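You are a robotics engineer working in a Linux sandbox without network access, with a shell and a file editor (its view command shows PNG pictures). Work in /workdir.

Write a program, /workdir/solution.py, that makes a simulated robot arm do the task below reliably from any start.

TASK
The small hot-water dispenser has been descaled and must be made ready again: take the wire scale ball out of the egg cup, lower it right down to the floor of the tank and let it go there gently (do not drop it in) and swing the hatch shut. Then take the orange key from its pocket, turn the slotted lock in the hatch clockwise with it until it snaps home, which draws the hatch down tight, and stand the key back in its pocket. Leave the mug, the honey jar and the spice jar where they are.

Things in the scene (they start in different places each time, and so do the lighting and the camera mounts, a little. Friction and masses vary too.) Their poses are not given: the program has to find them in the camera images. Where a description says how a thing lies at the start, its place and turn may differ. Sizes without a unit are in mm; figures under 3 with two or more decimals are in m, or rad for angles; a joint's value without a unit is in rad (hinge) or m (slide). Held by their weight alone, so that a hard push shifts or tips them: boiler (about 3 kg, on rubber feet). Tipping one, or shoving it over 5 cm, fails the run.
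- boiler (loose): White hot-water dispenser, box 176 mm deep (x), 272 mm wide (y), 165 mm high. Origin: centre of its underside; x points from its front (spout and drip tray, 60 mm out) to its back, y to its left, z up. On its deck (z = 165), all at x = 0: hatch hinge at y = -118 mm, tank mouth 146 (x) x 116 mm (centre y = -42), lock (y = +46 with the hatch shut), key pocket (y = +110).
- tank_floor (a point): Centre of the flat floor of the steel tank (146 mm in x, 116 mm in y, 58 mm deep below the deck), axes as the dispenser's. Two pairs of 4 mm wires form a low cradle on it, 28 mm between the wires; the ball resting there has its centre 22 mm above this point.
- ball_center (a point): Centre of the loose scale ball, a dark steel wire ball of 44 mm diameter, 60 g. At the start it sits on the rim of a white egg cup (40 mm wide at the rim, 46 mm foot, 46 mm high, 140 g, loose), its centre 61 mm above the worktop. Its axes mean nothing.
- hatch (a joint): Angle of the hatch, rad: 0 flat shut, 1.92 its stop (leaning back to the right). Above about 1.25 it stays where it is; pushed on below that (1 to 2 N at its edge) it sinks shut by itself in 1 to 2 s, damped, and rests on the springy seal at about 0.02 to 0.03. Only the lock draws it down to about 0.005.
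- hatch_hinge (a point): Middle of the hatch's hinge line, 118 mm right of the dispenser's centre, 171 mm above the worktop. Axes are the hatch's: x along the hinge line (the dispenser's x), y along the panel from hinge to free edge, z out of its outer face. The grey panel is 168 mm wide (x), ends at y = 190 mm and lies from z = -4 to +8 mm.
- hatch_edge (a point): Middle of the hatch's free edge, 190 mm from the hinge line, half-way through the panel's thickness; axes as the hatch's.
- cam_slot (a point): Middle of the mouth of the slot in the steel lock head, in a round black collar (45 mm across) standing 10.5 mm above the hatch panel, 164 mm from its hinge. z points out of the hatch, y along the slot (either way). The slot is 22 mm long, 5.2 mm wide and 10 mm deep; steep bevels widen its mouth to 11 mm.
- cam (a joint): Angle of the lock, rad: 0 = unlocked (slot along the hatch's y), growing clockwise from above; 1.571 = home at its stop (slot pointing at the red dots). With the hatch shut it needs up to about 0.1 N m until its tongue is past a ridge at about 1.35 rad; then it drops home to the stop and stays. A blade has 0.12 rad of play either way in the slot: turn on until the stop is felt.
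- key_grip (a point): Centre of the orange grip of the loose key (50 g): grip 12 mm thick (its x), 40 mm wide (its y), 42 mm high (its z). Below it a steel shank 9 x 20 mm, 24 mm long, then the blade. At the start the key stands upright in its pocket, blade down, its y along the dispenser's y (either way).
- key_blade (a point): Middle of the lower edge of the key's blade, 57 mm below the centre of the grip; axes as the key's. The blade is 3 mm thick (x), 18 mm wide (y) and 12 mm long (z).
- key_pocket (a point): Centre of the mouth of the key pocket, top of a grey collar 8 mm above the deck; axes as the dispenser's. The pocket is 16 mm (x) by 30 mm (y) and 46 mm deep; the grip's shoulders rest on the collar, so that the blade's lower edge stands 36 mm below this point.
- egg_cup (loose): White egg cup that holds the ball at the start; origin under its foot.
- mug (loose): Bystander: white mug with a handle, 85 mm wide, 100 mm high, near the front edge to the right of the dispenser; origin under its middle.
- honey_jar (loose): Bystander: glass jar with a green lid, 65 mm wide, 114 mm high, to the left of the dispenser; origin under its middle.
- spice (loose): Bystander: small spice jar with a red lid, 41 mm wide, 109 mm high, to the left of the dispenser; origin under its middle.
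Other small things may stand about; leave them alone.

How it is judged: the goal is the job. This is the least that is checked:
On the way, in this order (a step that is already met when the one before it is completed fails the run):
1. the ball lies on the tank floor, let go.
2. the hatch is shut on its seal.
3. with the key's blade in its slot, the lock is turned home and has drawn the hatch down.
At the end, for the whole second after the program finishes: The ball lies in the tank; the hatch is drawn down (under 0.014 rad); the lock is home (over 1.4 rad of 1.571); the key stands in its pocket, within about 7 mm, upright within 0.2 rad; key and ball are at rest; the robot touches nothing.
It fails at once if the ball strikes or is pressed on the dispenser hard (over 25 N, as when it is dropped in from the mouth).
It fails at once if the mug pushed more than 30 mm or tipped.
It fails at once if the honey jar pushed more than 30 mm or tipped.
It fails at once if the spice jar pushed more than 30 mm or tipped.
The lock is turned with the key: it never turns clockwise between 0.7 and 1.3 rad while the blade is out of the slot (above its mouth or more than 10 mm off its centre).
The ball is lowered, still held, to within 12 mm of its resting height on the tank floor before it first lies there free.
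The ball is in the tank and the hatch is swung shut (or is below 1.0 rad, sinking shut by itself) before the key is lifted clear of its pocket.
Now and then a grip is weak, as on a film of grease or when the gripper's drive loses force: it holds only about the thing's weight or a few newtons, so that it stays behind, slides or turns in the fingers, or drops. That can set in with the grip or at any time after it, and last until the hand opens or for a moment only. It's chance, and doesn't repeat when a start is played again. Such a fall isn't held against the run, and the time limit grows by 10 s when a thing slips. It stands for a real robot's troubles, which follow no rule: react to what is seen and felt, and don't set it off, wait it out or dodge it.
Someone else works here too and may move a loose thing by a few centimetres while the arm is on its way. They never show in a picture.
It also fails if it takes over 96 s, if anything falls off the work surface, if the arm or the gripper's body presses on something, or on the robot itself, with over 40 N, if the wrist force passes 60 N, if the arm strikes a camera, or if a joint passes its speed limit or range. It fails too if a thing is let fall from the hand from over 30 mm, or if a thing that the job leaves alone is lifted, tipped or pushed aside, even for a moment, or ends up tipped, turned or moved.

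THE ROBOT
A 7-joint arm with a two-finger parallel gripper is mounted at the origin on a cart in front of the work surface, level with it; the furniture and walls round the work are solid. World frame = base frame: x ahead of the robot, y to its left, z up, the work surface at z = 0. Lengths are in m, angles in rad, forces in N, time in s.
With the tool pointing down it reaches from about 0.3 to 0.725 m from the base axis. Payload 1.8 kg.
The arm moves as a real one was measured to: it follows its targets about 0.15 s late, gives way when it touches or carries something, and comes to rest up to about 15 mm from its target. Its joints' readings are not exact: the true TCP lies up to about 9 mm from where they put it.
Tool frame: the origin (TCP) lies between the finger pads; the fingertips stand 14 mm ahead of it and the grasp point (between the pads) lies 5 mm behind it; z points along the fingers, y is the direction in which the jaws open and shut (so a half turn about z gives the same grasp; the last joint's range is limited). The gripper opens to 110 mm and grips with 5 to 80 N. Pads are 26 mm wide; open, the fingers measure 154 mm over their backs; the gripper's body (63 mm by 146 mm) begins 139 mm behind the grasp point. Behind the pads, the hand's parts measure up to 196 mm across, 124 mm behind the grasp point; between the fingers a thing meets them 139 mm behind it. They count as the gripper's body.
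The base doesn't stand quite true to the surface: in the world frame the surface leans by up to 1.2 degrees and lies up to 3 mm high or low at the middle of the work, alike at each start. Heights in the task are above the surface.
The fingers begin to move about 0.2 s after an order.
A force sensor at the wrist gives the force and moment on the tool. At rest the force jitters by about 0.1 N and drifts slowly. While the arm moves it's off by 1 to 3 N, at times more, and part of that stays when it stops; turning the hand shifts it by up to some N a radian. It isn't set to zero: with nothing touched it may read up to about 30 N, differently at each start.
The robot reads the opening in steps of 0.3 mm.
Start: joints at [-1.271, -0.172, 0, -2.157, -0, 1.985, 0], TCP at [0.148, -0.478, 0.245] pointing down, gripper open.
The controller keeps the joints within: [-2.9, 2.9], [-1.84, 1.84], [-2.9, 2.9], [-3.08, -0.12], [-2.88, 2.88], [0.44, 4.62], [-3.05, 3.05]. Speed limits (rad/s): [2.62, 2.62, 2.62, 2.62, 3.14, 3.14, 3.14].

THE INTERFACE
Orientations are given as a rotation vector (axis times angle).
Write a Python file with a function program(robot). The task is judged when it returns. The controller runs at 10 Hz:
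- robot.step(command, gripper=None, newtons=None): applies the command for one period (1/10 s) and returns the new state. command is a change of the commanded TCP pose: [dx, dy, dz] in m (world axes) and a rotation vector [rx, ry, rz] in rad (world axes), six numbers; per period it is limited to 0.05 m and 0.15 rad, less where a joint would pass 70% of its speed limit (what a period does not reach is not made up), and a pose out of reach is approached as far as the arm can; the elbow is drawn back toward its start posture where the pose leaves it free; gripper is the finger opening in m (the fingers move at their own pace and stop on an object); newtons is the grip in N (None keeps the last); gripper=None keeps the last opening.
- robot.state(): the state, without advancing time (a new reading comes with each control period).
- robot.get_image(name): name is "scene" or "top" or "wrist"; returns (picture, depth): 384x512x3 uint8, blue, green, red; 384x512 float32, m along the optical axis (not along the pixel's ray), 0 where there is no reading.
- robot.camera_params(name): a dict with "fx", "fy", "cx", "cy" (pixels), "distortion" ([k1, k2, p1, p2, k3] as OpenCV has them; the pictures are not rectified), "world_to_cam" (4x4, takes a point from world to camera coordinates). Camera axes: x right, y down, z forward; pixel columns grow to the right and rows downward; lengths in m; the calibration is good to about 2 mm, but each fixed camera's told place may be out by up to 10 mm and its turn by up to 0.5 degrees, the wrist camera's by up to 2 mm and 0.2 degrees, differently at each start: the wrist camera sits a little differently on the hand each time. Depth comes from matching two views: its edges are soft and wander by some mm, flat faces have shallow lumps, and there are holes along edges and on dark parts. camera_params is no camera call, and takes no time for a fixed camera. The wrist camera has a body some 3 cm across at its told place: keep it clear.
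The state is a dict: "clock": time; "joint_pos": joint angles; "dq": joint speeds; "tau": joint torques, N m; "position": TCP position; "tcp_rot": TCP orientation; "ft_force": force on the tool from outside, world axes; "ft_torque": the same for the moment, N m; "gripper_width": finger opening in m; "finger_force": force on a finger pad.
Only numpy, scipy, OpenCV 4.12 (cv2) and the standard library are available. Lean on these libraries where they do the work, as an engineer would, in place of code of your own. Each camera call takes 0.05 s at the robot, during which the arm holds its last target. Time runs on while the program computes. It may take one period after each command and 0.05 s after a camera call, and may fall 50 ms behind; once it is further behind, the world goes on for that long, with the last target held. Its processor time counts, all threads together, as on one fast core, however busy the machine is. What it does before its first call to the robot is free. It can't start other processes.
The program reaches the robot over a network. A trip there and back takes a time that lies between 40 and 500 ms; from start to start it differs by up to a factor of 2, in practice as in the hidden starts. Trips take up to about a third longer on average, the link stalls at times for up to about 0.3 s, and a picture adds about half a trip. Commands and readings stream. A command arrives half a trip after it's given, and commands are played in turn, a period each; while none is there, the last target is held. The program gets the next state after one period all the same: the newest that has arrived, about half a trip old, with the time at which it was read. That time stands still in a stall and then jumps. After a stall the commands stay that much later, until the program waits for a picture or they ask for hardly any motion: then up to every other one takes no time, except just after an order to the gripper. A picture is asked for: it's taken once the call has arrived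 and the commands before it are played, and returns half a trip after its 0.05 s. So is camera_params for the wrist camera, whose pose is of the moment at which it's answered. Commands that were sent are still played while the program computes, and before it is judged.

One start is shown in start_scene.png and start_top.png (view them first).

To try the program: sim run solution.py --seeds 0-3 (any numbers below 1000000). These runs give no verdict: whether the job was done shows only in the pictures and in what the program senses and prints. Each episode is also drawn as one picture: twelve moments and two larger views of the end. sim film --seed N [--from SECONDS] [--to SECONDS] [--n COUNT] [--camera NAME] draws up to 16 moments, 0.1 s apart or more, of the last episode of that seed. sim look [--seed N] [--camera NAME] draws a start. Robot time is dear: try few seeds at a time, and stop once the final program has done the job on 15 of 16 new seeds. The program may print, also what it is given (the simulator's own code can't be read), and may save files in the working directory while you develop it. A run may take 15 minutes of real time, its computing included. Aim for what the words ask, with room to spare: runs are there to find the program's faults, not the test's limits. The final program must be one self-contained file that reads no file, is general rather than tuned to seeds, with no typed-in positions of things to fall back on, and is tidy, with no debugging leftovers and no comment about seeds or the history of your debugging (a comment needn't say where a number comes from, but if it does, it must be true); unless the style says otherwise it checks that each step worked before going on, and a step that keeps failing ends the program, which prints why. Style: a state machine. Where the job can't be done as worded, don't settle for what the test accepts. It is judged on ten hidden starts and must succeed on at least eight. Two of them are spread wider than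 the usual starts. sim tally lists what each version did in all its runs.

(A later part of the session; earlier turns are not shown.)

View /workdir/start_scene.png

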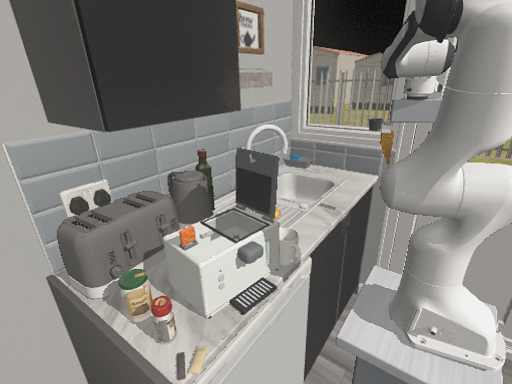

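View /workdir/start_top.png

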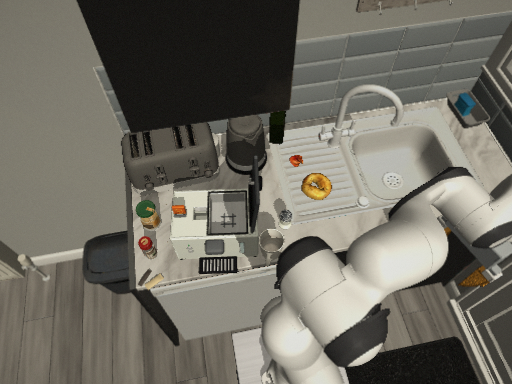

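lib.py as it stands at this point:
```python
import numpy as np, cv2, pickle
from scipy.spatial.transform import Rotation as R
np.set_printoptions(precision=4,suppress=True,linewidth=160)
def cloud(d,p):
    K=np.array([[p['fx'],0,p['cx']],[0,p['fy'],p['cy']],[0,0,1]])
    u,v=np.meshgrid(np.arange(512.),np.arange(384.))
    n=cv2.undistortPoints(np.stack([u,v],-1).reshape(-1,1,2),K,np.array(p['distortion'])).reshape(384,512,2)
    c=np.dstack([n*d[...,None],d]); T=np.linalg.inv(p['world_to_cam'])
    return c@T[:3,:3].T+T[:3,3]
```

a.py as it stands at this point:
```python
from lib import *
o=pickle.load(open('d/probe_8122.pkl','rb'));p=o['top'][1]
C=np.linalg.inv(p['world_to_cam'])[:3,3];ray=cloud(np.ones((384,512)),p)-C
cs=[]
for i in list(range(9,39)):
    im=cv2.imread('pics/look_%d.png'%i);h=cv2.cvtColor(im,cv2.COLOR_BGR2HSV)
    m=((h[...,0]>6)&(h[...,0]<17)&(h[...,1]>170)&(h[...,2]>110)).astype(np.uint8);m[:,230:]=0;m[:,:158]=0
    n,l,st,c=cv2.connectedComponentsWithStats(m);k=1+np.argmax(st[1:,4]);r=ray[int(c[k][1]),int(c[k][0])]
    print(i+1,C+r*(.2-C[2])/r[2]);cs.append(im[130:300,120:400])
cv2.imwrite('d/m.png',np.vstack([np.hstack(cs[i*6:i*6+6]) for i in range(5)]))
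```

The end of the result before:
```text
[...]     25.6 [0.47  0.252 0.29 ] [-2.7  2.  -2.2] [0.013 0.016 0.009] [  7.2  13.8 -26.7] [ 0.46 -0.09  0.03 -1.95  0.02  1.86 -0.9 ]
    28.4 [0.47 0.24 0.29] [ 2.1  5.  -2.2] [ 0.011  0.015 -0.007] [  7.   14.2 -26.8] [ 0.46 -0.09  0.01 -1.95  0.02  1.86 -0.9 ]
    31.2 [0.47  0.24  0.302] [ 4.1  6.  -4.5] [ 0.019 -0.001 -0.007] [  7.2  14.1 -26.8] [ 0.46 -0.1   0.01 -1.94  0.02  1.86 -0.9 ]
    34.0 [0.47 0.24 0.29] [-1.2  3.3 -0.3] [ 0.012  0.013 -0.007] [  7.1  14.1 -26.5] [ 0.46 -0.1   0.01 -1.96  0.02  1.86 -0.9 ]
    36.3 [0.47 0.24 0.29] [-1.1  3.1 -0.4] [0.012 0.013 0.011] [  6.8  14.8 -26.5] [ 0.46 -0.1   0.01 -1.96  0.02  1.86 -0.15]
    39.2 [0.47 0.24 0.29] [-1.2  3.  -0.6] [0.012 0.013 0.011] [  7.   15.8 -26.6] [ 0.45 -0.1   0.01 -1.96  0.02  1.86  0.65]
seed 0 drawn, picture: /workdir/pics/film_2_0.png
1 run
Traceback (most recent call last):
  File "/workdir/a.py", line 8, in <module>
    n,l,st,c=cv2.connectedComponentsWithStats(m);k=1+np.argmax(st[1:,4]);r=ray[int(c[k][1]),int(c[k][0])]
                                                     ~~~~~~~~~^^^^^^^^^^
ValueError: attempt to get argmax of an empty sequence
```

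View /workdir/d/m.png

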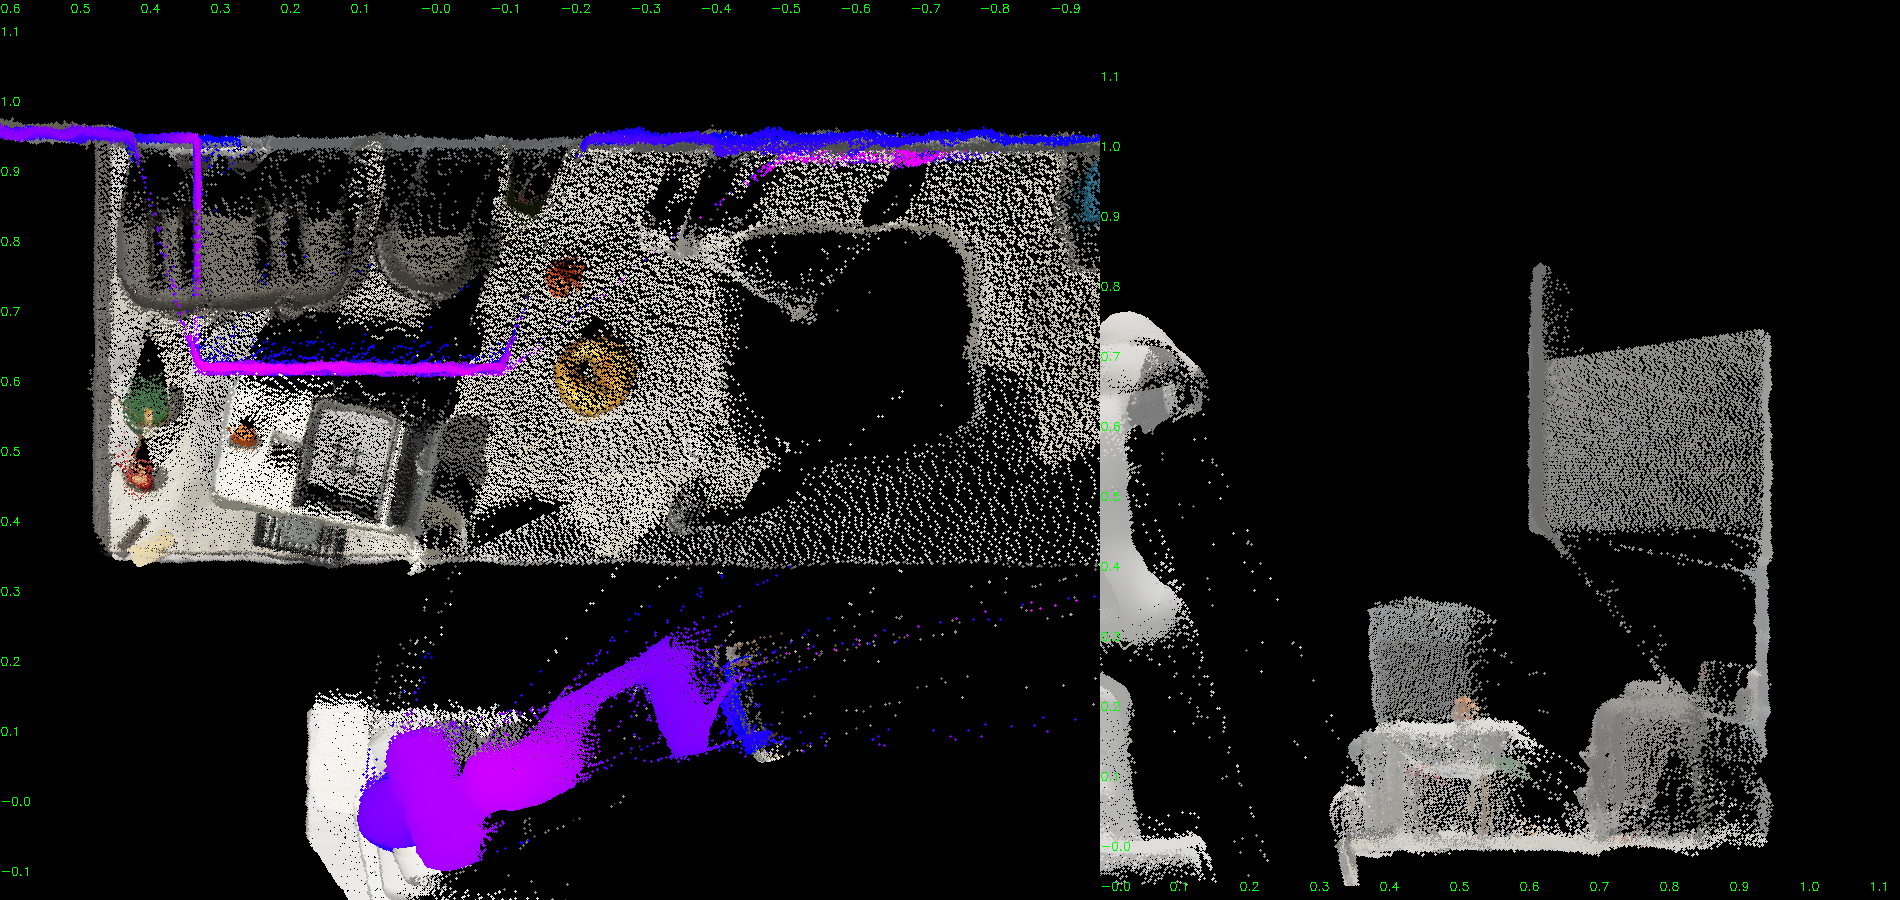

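```bash
cd /workdir; sed -i 's/(h\[...,0\]<17)&(h\[...,1\]>170)&(h\[...,2\]>110)/(h[...,0]<19)\&(h[...,1]>150)\&(h[...,2]>90)/; s/m\[:,:158\]=0/m[:,:150]=0/' a.py; python3 a.py; cat > b.py <<'E'
from lib import *
log,pics=pickle.load(open('d/p2.pkl','rb'))
ims=[p[1][0] for p in pics if p[0]=='wrist']+[p[1][0] for p in pics if p[0]=='scene'][1:]
cv2.imwrite('d/m2.png',np.vstack([np.hstack(ims[i*4:i*4+4]) for i in range(3)]))
for n,_,p,s in pics:
    if n=='wrist':
        Rt=R.from_rotvec(s['tcp_rot']).as_matrix();T=np.linalg.inv(p['world_to_cam']);print(Rt.T@(T[:3,3]-s['position']),R.from_matrix(Rt.T@T[:3,:3]).as_rotvec())
def fk(q):
    a=[0,0,0,.0825,-.0825,0,.088];d=[.333,0,.316,0,.384,0,.107];al=np.array([0,-1,1,1,-1,1,1])*np.pi/2;T=np.eye(4)
    for i in range(7):
        ca,sa,c,s=np.cos(al[i]),np.sin(al[i]),np.cos(q[i]),np.sin(q[i])
        T=T@np.array([[c,-s,0,a[i]],[s*ca,c*ca,-sa,-sa*d[i]],[s*sa,c*sa,ca,ca*d[i]],[0,0,0,1]])
    return T
for p,r,s in log[::60]:
    T=fk(s['joint_pos']);print(T[:3,:3].T@(s['position']-T[:3,3]),(R.from_matrix(T[:3,:3]).inv()*R.from_rotvec(s['tcp_rot'])).as_rotvec())
for p,r,s in log[120:320:2]:
    print('%.2f'%s['clock'],np.round(p*1000,1),np.round((s['position']-p)*1000,1),np.round(s['joint_pos'],4),np.round(s['ft_force'],1),np.round(s['ft_torque'],2))
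E
python3 b.py
```

View /workdir/d/m.png

View /workdir/d/m2.png

```text
10 [0.462  0.3305 0.2   ]
11 [0.5125 0.2804 0.2   ]
12 [0.5222 0.3265 0.2   ]
13 [0.5993 0.2955 0.2   ]
14 [0.5199 0.2451 0.2   ]
15 [0.5279 0.3011 0.2   ]
16 [0.5294 0.2726 0.2   ]
17 [0.5411 0.2748 0.2   ]
18 [0.54   0.2875 0.2   ]
19 [0.4795 0.2956 0.2   ]
20 [0.483  0.2953 0.2   ]
21 [0.5396 0.3033 0.2   ]
22 [0.4927 0.2728 0.2   ]
23 [0.5126 0.3333 0.2   ]
24 [0.5148 0.2739 0.2   ]
25 [0.4903 0.3132 0.2   ]
26 [0.5096 0.2838 0.2   ]
27 [0.54   0.2875 0.2   ]
28 [0.5476 0.3059 0.2   ]
29 [0.5066 0.2871 0.2   ]
30 [0.5021 0.2657 0.2   ]
31 [0.5444 0.2903 0.2   ]
32 [0.4874 0.3165 0.2   ]
33 [0.4982 0.2816 0.2   ]
34 [0.5247 0.2856 0.2   ]
35 [0.4888 0.2886 0.2   ]
36 [0.5043 0.2936 0.2   ]
37 [0.5043 0.2936 0.2   ]
38 [0.4991 0.3033 0.2   ]
39 [0.5344 0.2785 0.2   ]
[ 0.0781 -0.0113 -0.2075] [-0.1852 -0.1857  1.5625]
[ 0.0781 -0.0113 -0.2075] [-0.1852 -0.1857  1.5625]
[ 0.0781 -0.0113 -0.2075] [-0.1852 -0.1857  1.5626]
[ 0.0781 -0.0113 -0.2075] [-0.1852 -0.1857  1.5625]
[ 0.0781 -0.0113 -0.2075] [-0.1852 -0.1857  1.5625]
[ 0.0781 -0.0113 -0.2075] [-0.1852 -0.1857  1.5625]
[ 0.0781 -0.0113 -0.2075] [-0.1852 -0.1857  1.5625]
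[ 0.     -0.      0.2273] [ 0.  0. -0.]
[ 0.     -0.      0.2273] [ 0.  0. -0.]
[ 0.     -0.      0.2273] [ 0.  0. -0.]
[ 0.     -0.      0.2273] [ 0.  0. -0.]
[ 0.     -0.      0.2273] [ 0.  0. -0.]
[ 0.     -0.      0.2273] [ 0.  0. -0.]
[-0.     -0.      0.2273] [ 0. -0. -0.]
13.16 [469.5 120.  301.4] [-10.    1.3  10.5] [ 0.0655 -0.2522  0.161  -2.0601  0.0595  1.7874 -1.1705] [  7.6  13.9 -26.6] [ 0.27 -0.54 -0.18]
13.36 [470. 120. 300.] [-6.6  1.5  1.5] [ 0.0772 -0.2395  0.1507 -2.0745  0.0554  1.8152 -1.1689] [  7.6  13.9 -27.2] [ 0.27 -0.54 -0.18]
13.56 [470. 120. 300.] [-5.5  1.7 -0. ] [ 0.0883 -0.2373  0.1409 -2.0771  0.0528  1.8215 -1.1669] [  7.   14.1 -26.7] [ 0.28 -0.52 -0.18]
13.76 [470. 120. 300.] [-5.5  1.8  0.1] [ 0.0986 -0.2373  0.1318 -2.0771  0.0506  1.8219 -1.165 ] [  7.   14.  -26.6] [ 0.28 -0.51 -0.18]
13.96 [470. 120. 300.] [-5.5  1.7  0.3] [ 0.1078 -0.2373  0.1233 -2.0771  0.0485  1.8219 -1.1633] [  6.8  14.  -26.4] [ 0.28 -0.51 -0.18]
14.67 [470.  121.5 299.9] [-5.5  0.3  0.6] [ 0.1233 -0.2373  0.1095 -2.0771  0.0453  1.8219 -1.1605] [  7.   13.9 -26.6] [ 0.28 -0.51 -0.18]
14.87 [470.  132.5 299. ] [-5.7 -9.5  1.5] [ 0.1264 -0.2373  0.109  -2.0771  0.0453  1.8222 -1.1579] [  7.   13.3 -27.2] [ 0.21 -0.52 -0.18]
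15.07 [470.  151.1 297.4] [ -6.7 -18.6   2.6] [ 0.146  -0.2353  0.109  -2.0771  0.0453  1.827  -1.1395] [  6.9  13.8 -26. ] [ 0.22 -0.51 -0.17]
15.27 [470.  174.  295.5] [ -8.  -23.9   1.3] [ 0.1783 -0.2261  0.1127 -2.0764  0.0453  1.8388 -1.1054] [  7.2  13.7 -27.1] [ 0.23 -0.48 -0.17]
15.47 [470.  197.8 293.5] [ -8.6 -25.    1.1] [ 0.207  -0.2077  0.1287 -2.0634  0.0453  1.8474 -1.0623] [  7.1  13.8 -26.8] [ 0.28 -0.48 -0.17]
15.67 [470.  219.  291.8] [ -8.7 -22.5   0.9] [ 0.2349 -0.1821  0.1453 -2.0413  0.0453  1.8524 -1.0178] [  8.3  13.9 -27.1] [ 0.29 -0.49 -0.17]
15.87 [470.  234.2 290.5] [ -8.7 -16.4   0.2] [ 0.2614 -0.1548  0.1573 -2.017   0.0453  1.8552 -0.9782] [  7.7  14.7 -27.3] [ 0.32 -0.49 -0.17]
16.07 [470. 240. 290.] [-8.5 -6.7 -0.6] [ 0.2843 -0.132   0.1617 -1.9956  0.0441  1.8556 -0.9488] [  7.6  13.9 -26.7] [ 0.34 -0.49 -0.18]
16.27 [470. 240. 290.] [-7.4 -0.2 -1.2] [ 0.2962 -0.1194  0.1617 -1.9834  0.0408  1.8556 -0.9345] [  7.2  13.9 -26.7] [ 0.33 -0.5  -0.17]
16.47 [470. 240. 290.] [-6.7 -0.1 -1. ] [ 0.2979 -0.1178  0.1605 -1.9812  0.0386  1.8556 -0.9323] [  6.9  13.8 -26.7] [ 0.29 -0.49 -0.18]
16.67 [470. 240. 290.] [-6.5 -0.3 -0.9] [ 0.306  -0.1178  0.1526 -1.9811  0.0374  1.8556 -0.9316] [  7.1  14.  -26.7] [ 0.29 -0.5  -0.17]
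16.87 [470. 240. 290.] [-6.6 -0.2 -0.8] [ 0.3161 -0.1178  0.1432 -1.9811  0.0363  1.8555 -0.9306] [  7.2  14.  -26.8] [ 0.29 -0.49 -0.17]
17.43 [470.2 240.  290. ] [-6.8 -0.2 -0.7] [ 0.3288 -0.1178  0.1311 -1.9811  0.0349  1.8556 -0.9295] [  7.1  13.9 -26.9] [ 0.29 -0.5  -0.18]
17.63 [470.9 240.  290. ] [-7.4 -0.3 -0.7] [ 0.3345 -0.1178  0.1254 -1.9811  0.0341  1.8556 -0.9292] [  7.1  14.  -26.9] [ 0.29 -0.49 -0.17]
17.83 [471.9 240.  290. ] [-8.1 -0.5 -0.8] [ 0.3422 -0.1169  0.1177 -1.9804  0.0331  1.8556 -0.9289] [  7.   14.1 -26.8] [ 0.3  -0.49 -0.17]
18.03 [473.1 240.  290. ] [-8.4 -0.5 -0.8] [ 0.3494 -0.1144  0.1101 -1.9779  0.032   1.8556 -0.9288] [  7.   13.9 -26.7] [ 0.29 -0.49 -0.17]
18.23 [474.5 240.  290. ] [-8.5 -0.5 -0.8] [ 0.3559 -0.111   0.103  -1.9744  0.0309  1.8556 -0.9288] [  6.9  13.6 -26.9] [ 0.28 -0.48 -0.17]
18.43 [476. 240. 290.] [-8.6 -0.4 -0.8] [ 0.3619 -0.1072  0.0963 -1.9703  0.0298  1.8556 -0.9288] [  6.8  13.9 -26.6] [ 0.28 -0.48 -0.18]
18.63 [477.5 240.  290. ] [-8.5 -0.4 -0.8] [ 0.3674 -0.1031  0.09   -1.9659  0.0288  1.8556 -0.9288] [  6.9  14.1 -27. ] [ 0.29 -0.48 -0.17]
18.83 [478.9 240.  290. ] [-8.3 -0.3 -0.9] [ 0.3724 -0.099   0.0842 -1.9615  0.0278  1.8556 -0.9288] [  6.9  14.4 -26.7] [ 0.29 -0.48 -0.17]
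19.03 [480.1 240.  290. ] [-8.  -0.2 -0.9] [ 0.377  -0.0951  0.0789 -1.9572  0.027   1.8556 -0.9288] [  7.   13.9 -26.7] [ 0.28 -0.49 -0.17]
19.23 [481.1 240.  290. ] [-7.7 -0.1 -0.9] [ 0.3812 -0.0915  0.074  -1.9534  0.0263  1.8556 -0.9288] [  6.8  14.2 -26.6] [ 0.29 -0.48 -0.17]
19.43 [481.8 240.  290. ] [-7.2 -0.  -0.9] [ 0.3852 -0.0886  0.0695 -1.9502  0.0257  1.8556 -0.9288] [  6.9  14.1 -26.8] [ 0.29 -0.48 -0.17]
19.63 [482. 240. 290.] [-6.7  0.1 -0.9] [ 0.3889 -0.0865  0.0654 -1.9479  0.0252  1.8556 -0.9288] [  7.1  14.2 -26.7] [ 0.28 -0.49 -0.16]
19.83 [482. 240. 290.] [-6.3  0.2 -0.9] [ 0.3925 -0.0855  0.0618 -1.9468  0.0249  1.8556 -0.9288] [  7.   14.  -26.7] [ 0.29 -0.49 -0.17]
20.03 [482. 240. 290.] [-6.3  0.2 -0.9] [ 0.3959 -0.0854  0.0586 -1.9467  0.0246  1.8556 -0.9288] [  7.1  14.  -26.7] [ 0.29 -0.48 -0.17]
20.23 [481.8 240.  290. ] [-6.   0.2 -0.9] [ 0.399  -0.0854  0.0556 -1.9467  0.0244  1.8556 -0.9288] [  7.1  14.  -26.7] [ 0.29 -0.48 -0.17]
20.43 [481.1 240.  290. ] [-5.4  0.3 -0.9] [ 0.402  -0.0854  0.0528 -1.9467  0.0243  1.8556 -0.9288] [  7.1  14.  -26.6] [ 0.28 -0.49 -0.17]
20.63 [480.1 240.  290. ] [-4.6  0.6 -0.9] [ 0.405  -0.0854  0.0505 -1.9467  0.0242  1.8556 -0.9288] [  7.2  13.9 -26.8] [ 0.28 -0.49 -0.17]
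20.83 [478.9 240.  290. ] [-3.5  1.  -0.9] [ 0.4079 -0.0854  0.0485 -1.9467  0.0242  1.8555 -0.9288] [  7.1  14.  -26.5] [ 0.28 -0.49 -0.17]
21.03 [477.5 240.  290. ] [-2.4  1.5 -0.9] [ 0.4107 -0.0854  0.0467 -1.9467  0.0241  1.8556 -0.9284] [  7.   14.  -26.7] [ 0.28 -0.49 -0.17]
21.23 [476. 240. 290.] [-1.2  2.1 -0.9] [ 0.4136 -0.0854  0.0451 -1.9467  0.024   1.8556 -0.9273] [  7.4  13.9 -26.7] [ 0.28 -0.49 -0.17]
21.43 [474.5 240.  290. ] [-0.   2.7 -0.8] [ 0.4163 -0.0854  0.0437 -1.9467  0.0239  1.8555 -0.926 ] [  7.1  14.  -26.7] [ 0.29 -0.48 -0.17]
21.63 [473.1 240.  290. ] [ 1.   3.3 -0.8] [ 0.4189 -0.0854  0.0424 -1.9467  0.0238  1.8556 -0.9247] [  7.2  14.  -26.9] [ 0.28 -0.49 -0.17]
21.83 [471.9 240.  290. ] [ 1.9  3.8 -1. ] [ 0.4214 -0.0854  0.0411 -1.9471  0.0238  1.8556 -0.9234] [  7.5  14.1 -26.7] [ 0.29 -0.49 -0.17]
22.03 [470.9 240.  290. ] [ 2.2  4.2 -1.5] [ 0.4238 -0.0854  0.0399 -1.9481  0.0237  1.8555 -0.9223] [  7.1  14.1 -26.5] [ 0.28 -0.5  -0.18]
22.23 [470.2 240.  290. ] [ 2.4  4.5 -1.9] [ 0.426  -0.0854  0.0387 -1.9489  0.0236  1.8556 -0.9213] [  7.   13.9 -26.6] [ 0.28 -0.5  -0.17]
22.43 [470. 240. 290.] [ 2.4  4.6 -2.1] [ 0.4279 -0.0854  0.0373 -1.9493  0.0234  1.8556 -0.9207] [  7.3  14.2 -26.6] [ 0.29 -0.5  -0.18]
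22.63 [470. 240. 290.] [ 2.3  4.7 -2.2] [ 0.4296 -0.0854  0.0359 -1.9495  0.0233  1.8556 -0.9203] [  7.2  14.  -26.8] [ 0.29 -0.5  -0.17]
22.83 [470. 240. 290.] [ 2.3  4.7 -2.2] [ 0.431  -0.0854  0.0345 -1.9495  0.0231  1.8556 -0.9202] [  7.3  14.1 -26.6] [ 0.29 -0.5  -0.18]
23.03 [470.  240.2 290. ] [ 2.3  4.4 -2.2] [ 0.4324 -0.0854  0.0332 -1.9495  0.023   1.8556 -0.9201] [  7.2  14.  -26.7] [ 0.29 -0.5  -0.17]
23.23 [470.  240.9 290. ] [ 2.2  4.  -2.2] [ 0.4338 -0.0854  0.0322 -1.9495  0.0229  1.8556 -0.9197] [  7.2  14.  -26.6] [ 0.29 -0.5  -0.17]
23.43 [470.  241.9 290. ] [ 1.9  3.5 -2.2] [ 0.4355 -0.0854  0.0316 -1.9496  0.0229  1.8556 -0.9186] [  7.2  14.  -26.5] [ 0.29 -0.5  -0.17]
23.63 [470.  243.1 290. ] [ 1.5  3.1 -2.2] [ 0.4374 -0.0854  0.0314 -1.9495  0.0229  1.8556 -0.917 ] [  7.4  13.9 -26.8] [ 0.29 -0.5  -0.17]
23.83 [470.  244.5 290. ] [ 1.   2.7 -2.2] [ 0.4395 -0.0854  0.0314 -1.9495  0.0229  1.8556 -0.9149] [  7.4  13.9 -26.7] [ 0.28 -0.5  -0.17]
24.03 [470. 246. 290.] [ 0.4  2.3 -2.2] [ 0.4418 -0.0854  0.0314 -1.9496  0.0229  1.8555 -0.9126] [  7.   13.9 -26.9] [ 0.29 -0.5  -0.17]
24.23 [470.  247.5 290. ] [-0.2  1.9 -2.2] [ 0.4443 -0.0854  0.0314 -1.9495  0.0229  1.8556 -0.9102] [  7.5  14.  -26.7] [ 0.28 -0.51 -0.17]
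24.43 [470.  248.9 290. ] [-0.8  1.7 -2.2] [ 0.4467 -0.0854  0.0314 -1.9495  0.0229  1.8556 -0.9077] [  7.2  13.7 -26.5] [ 0.29 -0.5  -0.16]
24.63 [470.  250.1 290. ] [-1.4  1.5 -2.2] [ 0.449  -0.0854  0.0314 -1.9495  0.0229  1.8556 -0.9054] [  7.2  14.1 -26.8] [ 0.29 -0.5  -0.18]
24.83 [470.  251.1 290. ] [-1.9  1.5 -2.2] [ 0.4511 -0.0854  0.0314 -1.9495  0.0229  1.8555 -0.9033] [  7.1  14.1 -26.8] [ 0.29 -0.5  -0.17]
25.03 [470.  251.8 290. ] [-2.3  1.6 -2.2] [ 0.4528 -0.0854  0.0314 -1.9495  0.0229  1.8556 -0.9016] [  7.3  13.9 -26.9] [ 0.29 -0.5  -0.17]
25.23 [470. 252. 290.] [-2.6  1.9 -2.2] [ 0.4541 -0.0854  0.0312 -1.9496  0.0228  1.8556 -0.9004] [  7.3  13.7 -26.8] [ 0.29 -0.5  -0.17]
25.43 [470. 252. 290.] [-2.7  2.  -2.2] [ 0.4553 -0.0854  0.0304 -1.9495  0.0226  1.8556 -0.8999] [  7.2  13.9 -26.7] [ 0.29 -0.5  -0.18]
25.63 [470. 252. 290.] [-2.7  2.  -2.2] [ 0.4563 -0.0854  0.0294 -1.9495  0.0226  1.8556 -0.8998] [  7.2  13.8 -26.7] [ 0.29 -0.5  -0.18]
25.83 [470.  251.8 290. ] [-2.7  2.2 -2.2] [ 0.4573 -0.0854  0.0284 -1.9495  0.0225  1.8556 -0.8998] [  7.3  13.8 -26.7] [ 0.29 -0.5  -0.17]
26.03 [470.  251.1 290. ] [-2.6  2.7 -2.2] [ 0.4581 -0.0854  0.0273 -1.9495  0.0223  1.8556 -0.8998] [  7.2  13.8 -26.6] [ 0.29 -0.5  -0.17]
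26.23 [470.  250.1 290. ] [-2.3  3.2 -2.2] [ 0.4584 -0.0854  0.026  -1.9495  0.0221  1.8555 -0.8998] [  7.1  13.8 -26.7] [ 0.29 -0.49 -0.17]
26.43 [470.  248.9 290. ] [-1.9  3.7 -2.2] [ 0.4585 -0.0854  0.0244 -1.9495  0.0217  1.8556 -0.8998] [  7.2  13.7 -26.8] [ 0.29 -0.49 -0.17]
26.63 [470.  247.5 290. ] [-1.4  4.1 -2.2] [ 0.4585 -0.0854  0.0226 -1.9495  0.0213  1.8556 -0.8998] [  7.   14.2 -26.8] [ 0.29 -0.5  -0.17]
26.83 [470. 246. 290.] [-0.8  4.5 -2.2] [ 0.4585 -0.0854  0.0206 -1.9495  0.0209  1.8555 -0.8998] [  6.7  14.  -26.8] [ 0.29 -0.5  -0.17]
26.92 [470.  244.5 290. ] [-0.6  5.6 -2.2] [ 0.4585 -0.0854  0.0197 -1.9495  0.0206  1.8556 -0.8998] [  7.1  14.2 -26.9] [ 0.3  -0.49 -0.17]
27.23 [470.  243.1 290. ] [ 0.1  5.6 -2.2] [ 0.4585 -0.0854  0.0171 -1.9495  0.0201  1.8556 -0.8998] [  7.1  14.2 -26.9] [ 0.3  -0.5  -0.18]
27.43 [470.  241.9 290. ] [ 0.3  6.5 -2.2] [ 0.4585 -0.0854  0.0164 -1.9495  0.0198  1.8556 -0.8998] [  7.2  14.1 -26.7] [ 0.3  -0.49 -0.17]
27.63 [470.  240.9 290. ] [ 1.   6.2 -2.2] [ 0.4585 -0.0854  0.0141 -1.9496  0.0193  1.8556 -0.8998] [  7.   14.3 -26.5] [ 0.3  -0.49 -0.17]
27.83 [470.  240.2 290. ] [ 1.4  6.  -2.2] [ 0.4585 -0.0854  0.0124 -1.9495  0.0189  1.8556 -0.8998] [  6.9  14.3 -26.7] [ 0.3  -0.49 -0.18]
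28.03 [470. 240. 290.] [ 1.8  5.6 -2.2] [ 0.4585 -0.0854  0.0112 -1.9496  0.0186  1.8556 -0.8998] [  7.1  14.2 -26.5] [ 0.3  -0.49 -0.17]
28.23 [470. 240. 290.] [ 2.1  5.  -2.2] [ 0.4585 -0.0854  0.0101 -1.9495  0.0183  1.8556 -0.8998] [  7.   14.1 -26.8] [ 0.29 -0.49 -0.17]
28.43 [470. 240. 290.] [ 2.1  5.  -2.2] [ 0.4585 -0.0854  0.01   -1.9495  0.0183  1.8556 -0.8998] [  7.   14.2 -26.8] [ 0.3  -0.49 -0.18]
28.63 [470.  240.  290.2] [ 2.1  5.  -2.4] [ 0.4585 -0.0854  0.01   -1.9495  0.0184  1.8556 -0.8998] [  7.1  14.1 -26.7] [ 0.3  -0.49 -0.17]
28.83 [470.  240.  290.9] [ 2.1  5.  -3.1] [ 0.4585 -0.0854  0.01   -1.9495  0.0184  1.8556 -0.8998] [  7.1  14.2 -26.8] [ 0.3  -0.49 -0.17]
29.03 [470.  240.  291.9] [ 2.1  5.  -3.9] [ 0.4585 -0.0857  0.01   -1.9495  0.0184  1.8555 -0.8998] [  7.1  14.2 -26.7] [ 0.3  -0.49 -0.16]
29.23 [470.  240.  293.1] [ 2.2  5.  -4.4] [ 0.4585 -0.087   0.01   -1.9495  0.0183  1.8556 -0.8998] [  7.1  13.8 -26.9] [ 0.3  -0.48 -0.17]
29.43 [470.  240.  294.5] [ 2.2  5.  -4.9] [ 0.4585 -0.0888  0.01   -1.9496  0.0184  1.8556 -0.8998] [  7.1  14.  -26.6] [ 0.29 -0.48 -0.17]
29.63 [470. 240. 296.] [ 2.3  5.1 -5.3] [ 0.4585 -0.0907  0.01   -1.9495  0.0184  1.8556 -0.8998] [  7.   14.1 -27.2] [ 0.29 -0.48 -0.17]
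29.83 [470.  240.  297.5] [ 2.4  5.1 -5.7] [ 0.4585 -0.0928  0.01   -1.9496  0.0184  1.8556 -0.8998] [  7.2  14.3 -26.9] [ 0.29 -0.47 -0.16]
30.03 [470.  240.  298.9] [ 2.5  5.2 -6. ] [ 0.4585 -0.095   0.01   -1.9496  0.0184  1.8556 -0.8998] [  7.1  13.9 -26.9] [ 0.29 -0.47 -0.17]
30.15 [470.  240.  300.1] [ 2.5  5.2 -6.5] [ 0.4585 -0.0962  0.01   -1.9495  0.0183  1.8556 -0.8998] [  6.9  14.  -26.6] [ 0.28 -0.46 -0.17]
30.43 [470.  240.  301.1] [ 2.8  5.3 -6. ] [ 0.4585 -0.0985  0.01   -1.9489  0.0183  1.8556 -0.8998] [  7.2  13.7 -26.9] [ 0.28 -0.45 -0.17]
30.63 [470.  240.  301.8] [ 3.1  5.5 -6.2] [ 0.4585 -0.0986  0.01   -1.948   0.0184  1.8556 -0.8998] [  6.9  13.8 -27. ] [ 0.27 -0.45 -0.17]
30.83 [470. 240. 302.] [ 3.7  5.7 -5.4] [ 0.4585 -0.0989  0.01   -1.9463  0.0184  1.8556 -0.8998] [  7.4  14.1 -26.7] [ 0.27 -0.45 -0.16]
31.03 [470. 240. 302.] [ 4.   5.9 -4.7] [ 0.4585 -0.0993  0.01   -1.9452  0.0184  1.8556 -0.8998] [  7.   13.9 -26.8] [ 0.26 -0.44 -0.16]
31.23 [470. 240. 302.] [ 4.1  6.  -4.5] [ 0.4585 -0.0993  0.01   -1.945   0.0184  1.8556 -0.8998] [  7.2  14.1 -26.8] [ 0.26 -0.43 -0.17]
31.43 [470.  240.  301.8] [ 4.1  6.  -4.3] [ 0.4585 -0.0993  0.01   -1.945   0.0184  1.8556 -0.8998] [  7.1  13.9 -26.8] [ 0.27 -0.44 -0.17]
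31.63 [470.  240.  301.1] [ 4.1  6.  -3.7] [ 0.4585 -0.0993  0.01   -1.945   0.0184  1.8556 -0.8998] [  7.2  14.  -26.8] [ 0.27 -0.44 -0.17]
31.83 [470.  240.  300.1] [ 4.1  6.  -2.7] [ 0.4585 -0.0993  0.01   -1.945   0.0184  1.8555 -0.8998] [  7.1  14.  -26.8] [ 0.27 -0.44 -0.16]
32.03 [470.  240.  298.9] [ 4.1  6.  -1.4] [ 0.4585 -0.0993  0.01   -1.945   0.0183  1.8556 -0.8998] [  7.2  14.  -26.8] [ 0.27 -0.44 -0.16]
32.23 [470.  240.  297.5] [ 4.1  6.  -0. ] [ 0.4585 -0.0993  0.01   -1.945   0.0184  1.8556 -0.8998] [  7.2  14.  -26.8] [ 0.27 -0.43 -0.17]
32.43 [470. 240. 296.] [3.8 5.8 1. ] [ 0.4585 -0.0993  0.01   -1.9458  0.0184  1.8556 -0.8998] [  7.   13.8 -26.7] [ 0.27 -0.44 -0.16]
32.63 [470.  240.  294.5] [2.8 5.3 1.1] [ 0.4585 -0.0993  0.01   -1.9488  0.0183  1.8556 -0.8998] [  7.4  13.7 -26.6] [ 0.27 -0.44 -0.17]
32.83 [470.  240.  293.1] [1.9 4.9 1.1] [ 0.4585 -0.0993  0.01   -1.9516  0.0184  1.8556 -0.8998] [  7.1  13.9 -26.6] [ 0.28 -0.45 -0.17]
33.03 [470.  240.  291.9] [1.1 4.4 1.1] [ 0.4585 -0.0993  0.01   -1.9543  0.0184  1.8556 -0.8998] [  7.1  14.  -26.6] [ 0.29 -0.46 -0.17]
33.23 [470.  240.  290.9] [0.3 4.  0.9] [ 0.4585 -0.0993  0.01   -1.9568  0.0184  1.8556 -0.8998] [  7.5  14.1 -26.5] [ 0.28 -0.47 -0.17]
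33.43 [470.  240.  290.2] [-0.4  3.7  0.6] [ 0.4585 -0.0993  0.01   -1.9588  0.0184  1.8555 -0.8998] [  7.3  14.  -26.4] [ 0.29 -0.48 -0.17]
33.63 [470. 240. 290.] [-0.9  3.5  0.1] [ 0.4585 -0.0993  0.01   -1.9603  0.0184  1.8556 -0.8998] [  7.4  14.1 -26.7] [ 0.29 -0.48 -0.17]
33.83 [470. 240. 290.] [-1.1  3.3 -0.3] [ 0.4585 -0.0993  0.01   -1.9611  0.0184  1.8556 -0.8998] [  7.4  14.1 -26.6] [ 0.29 -0.49 -0.17]
```

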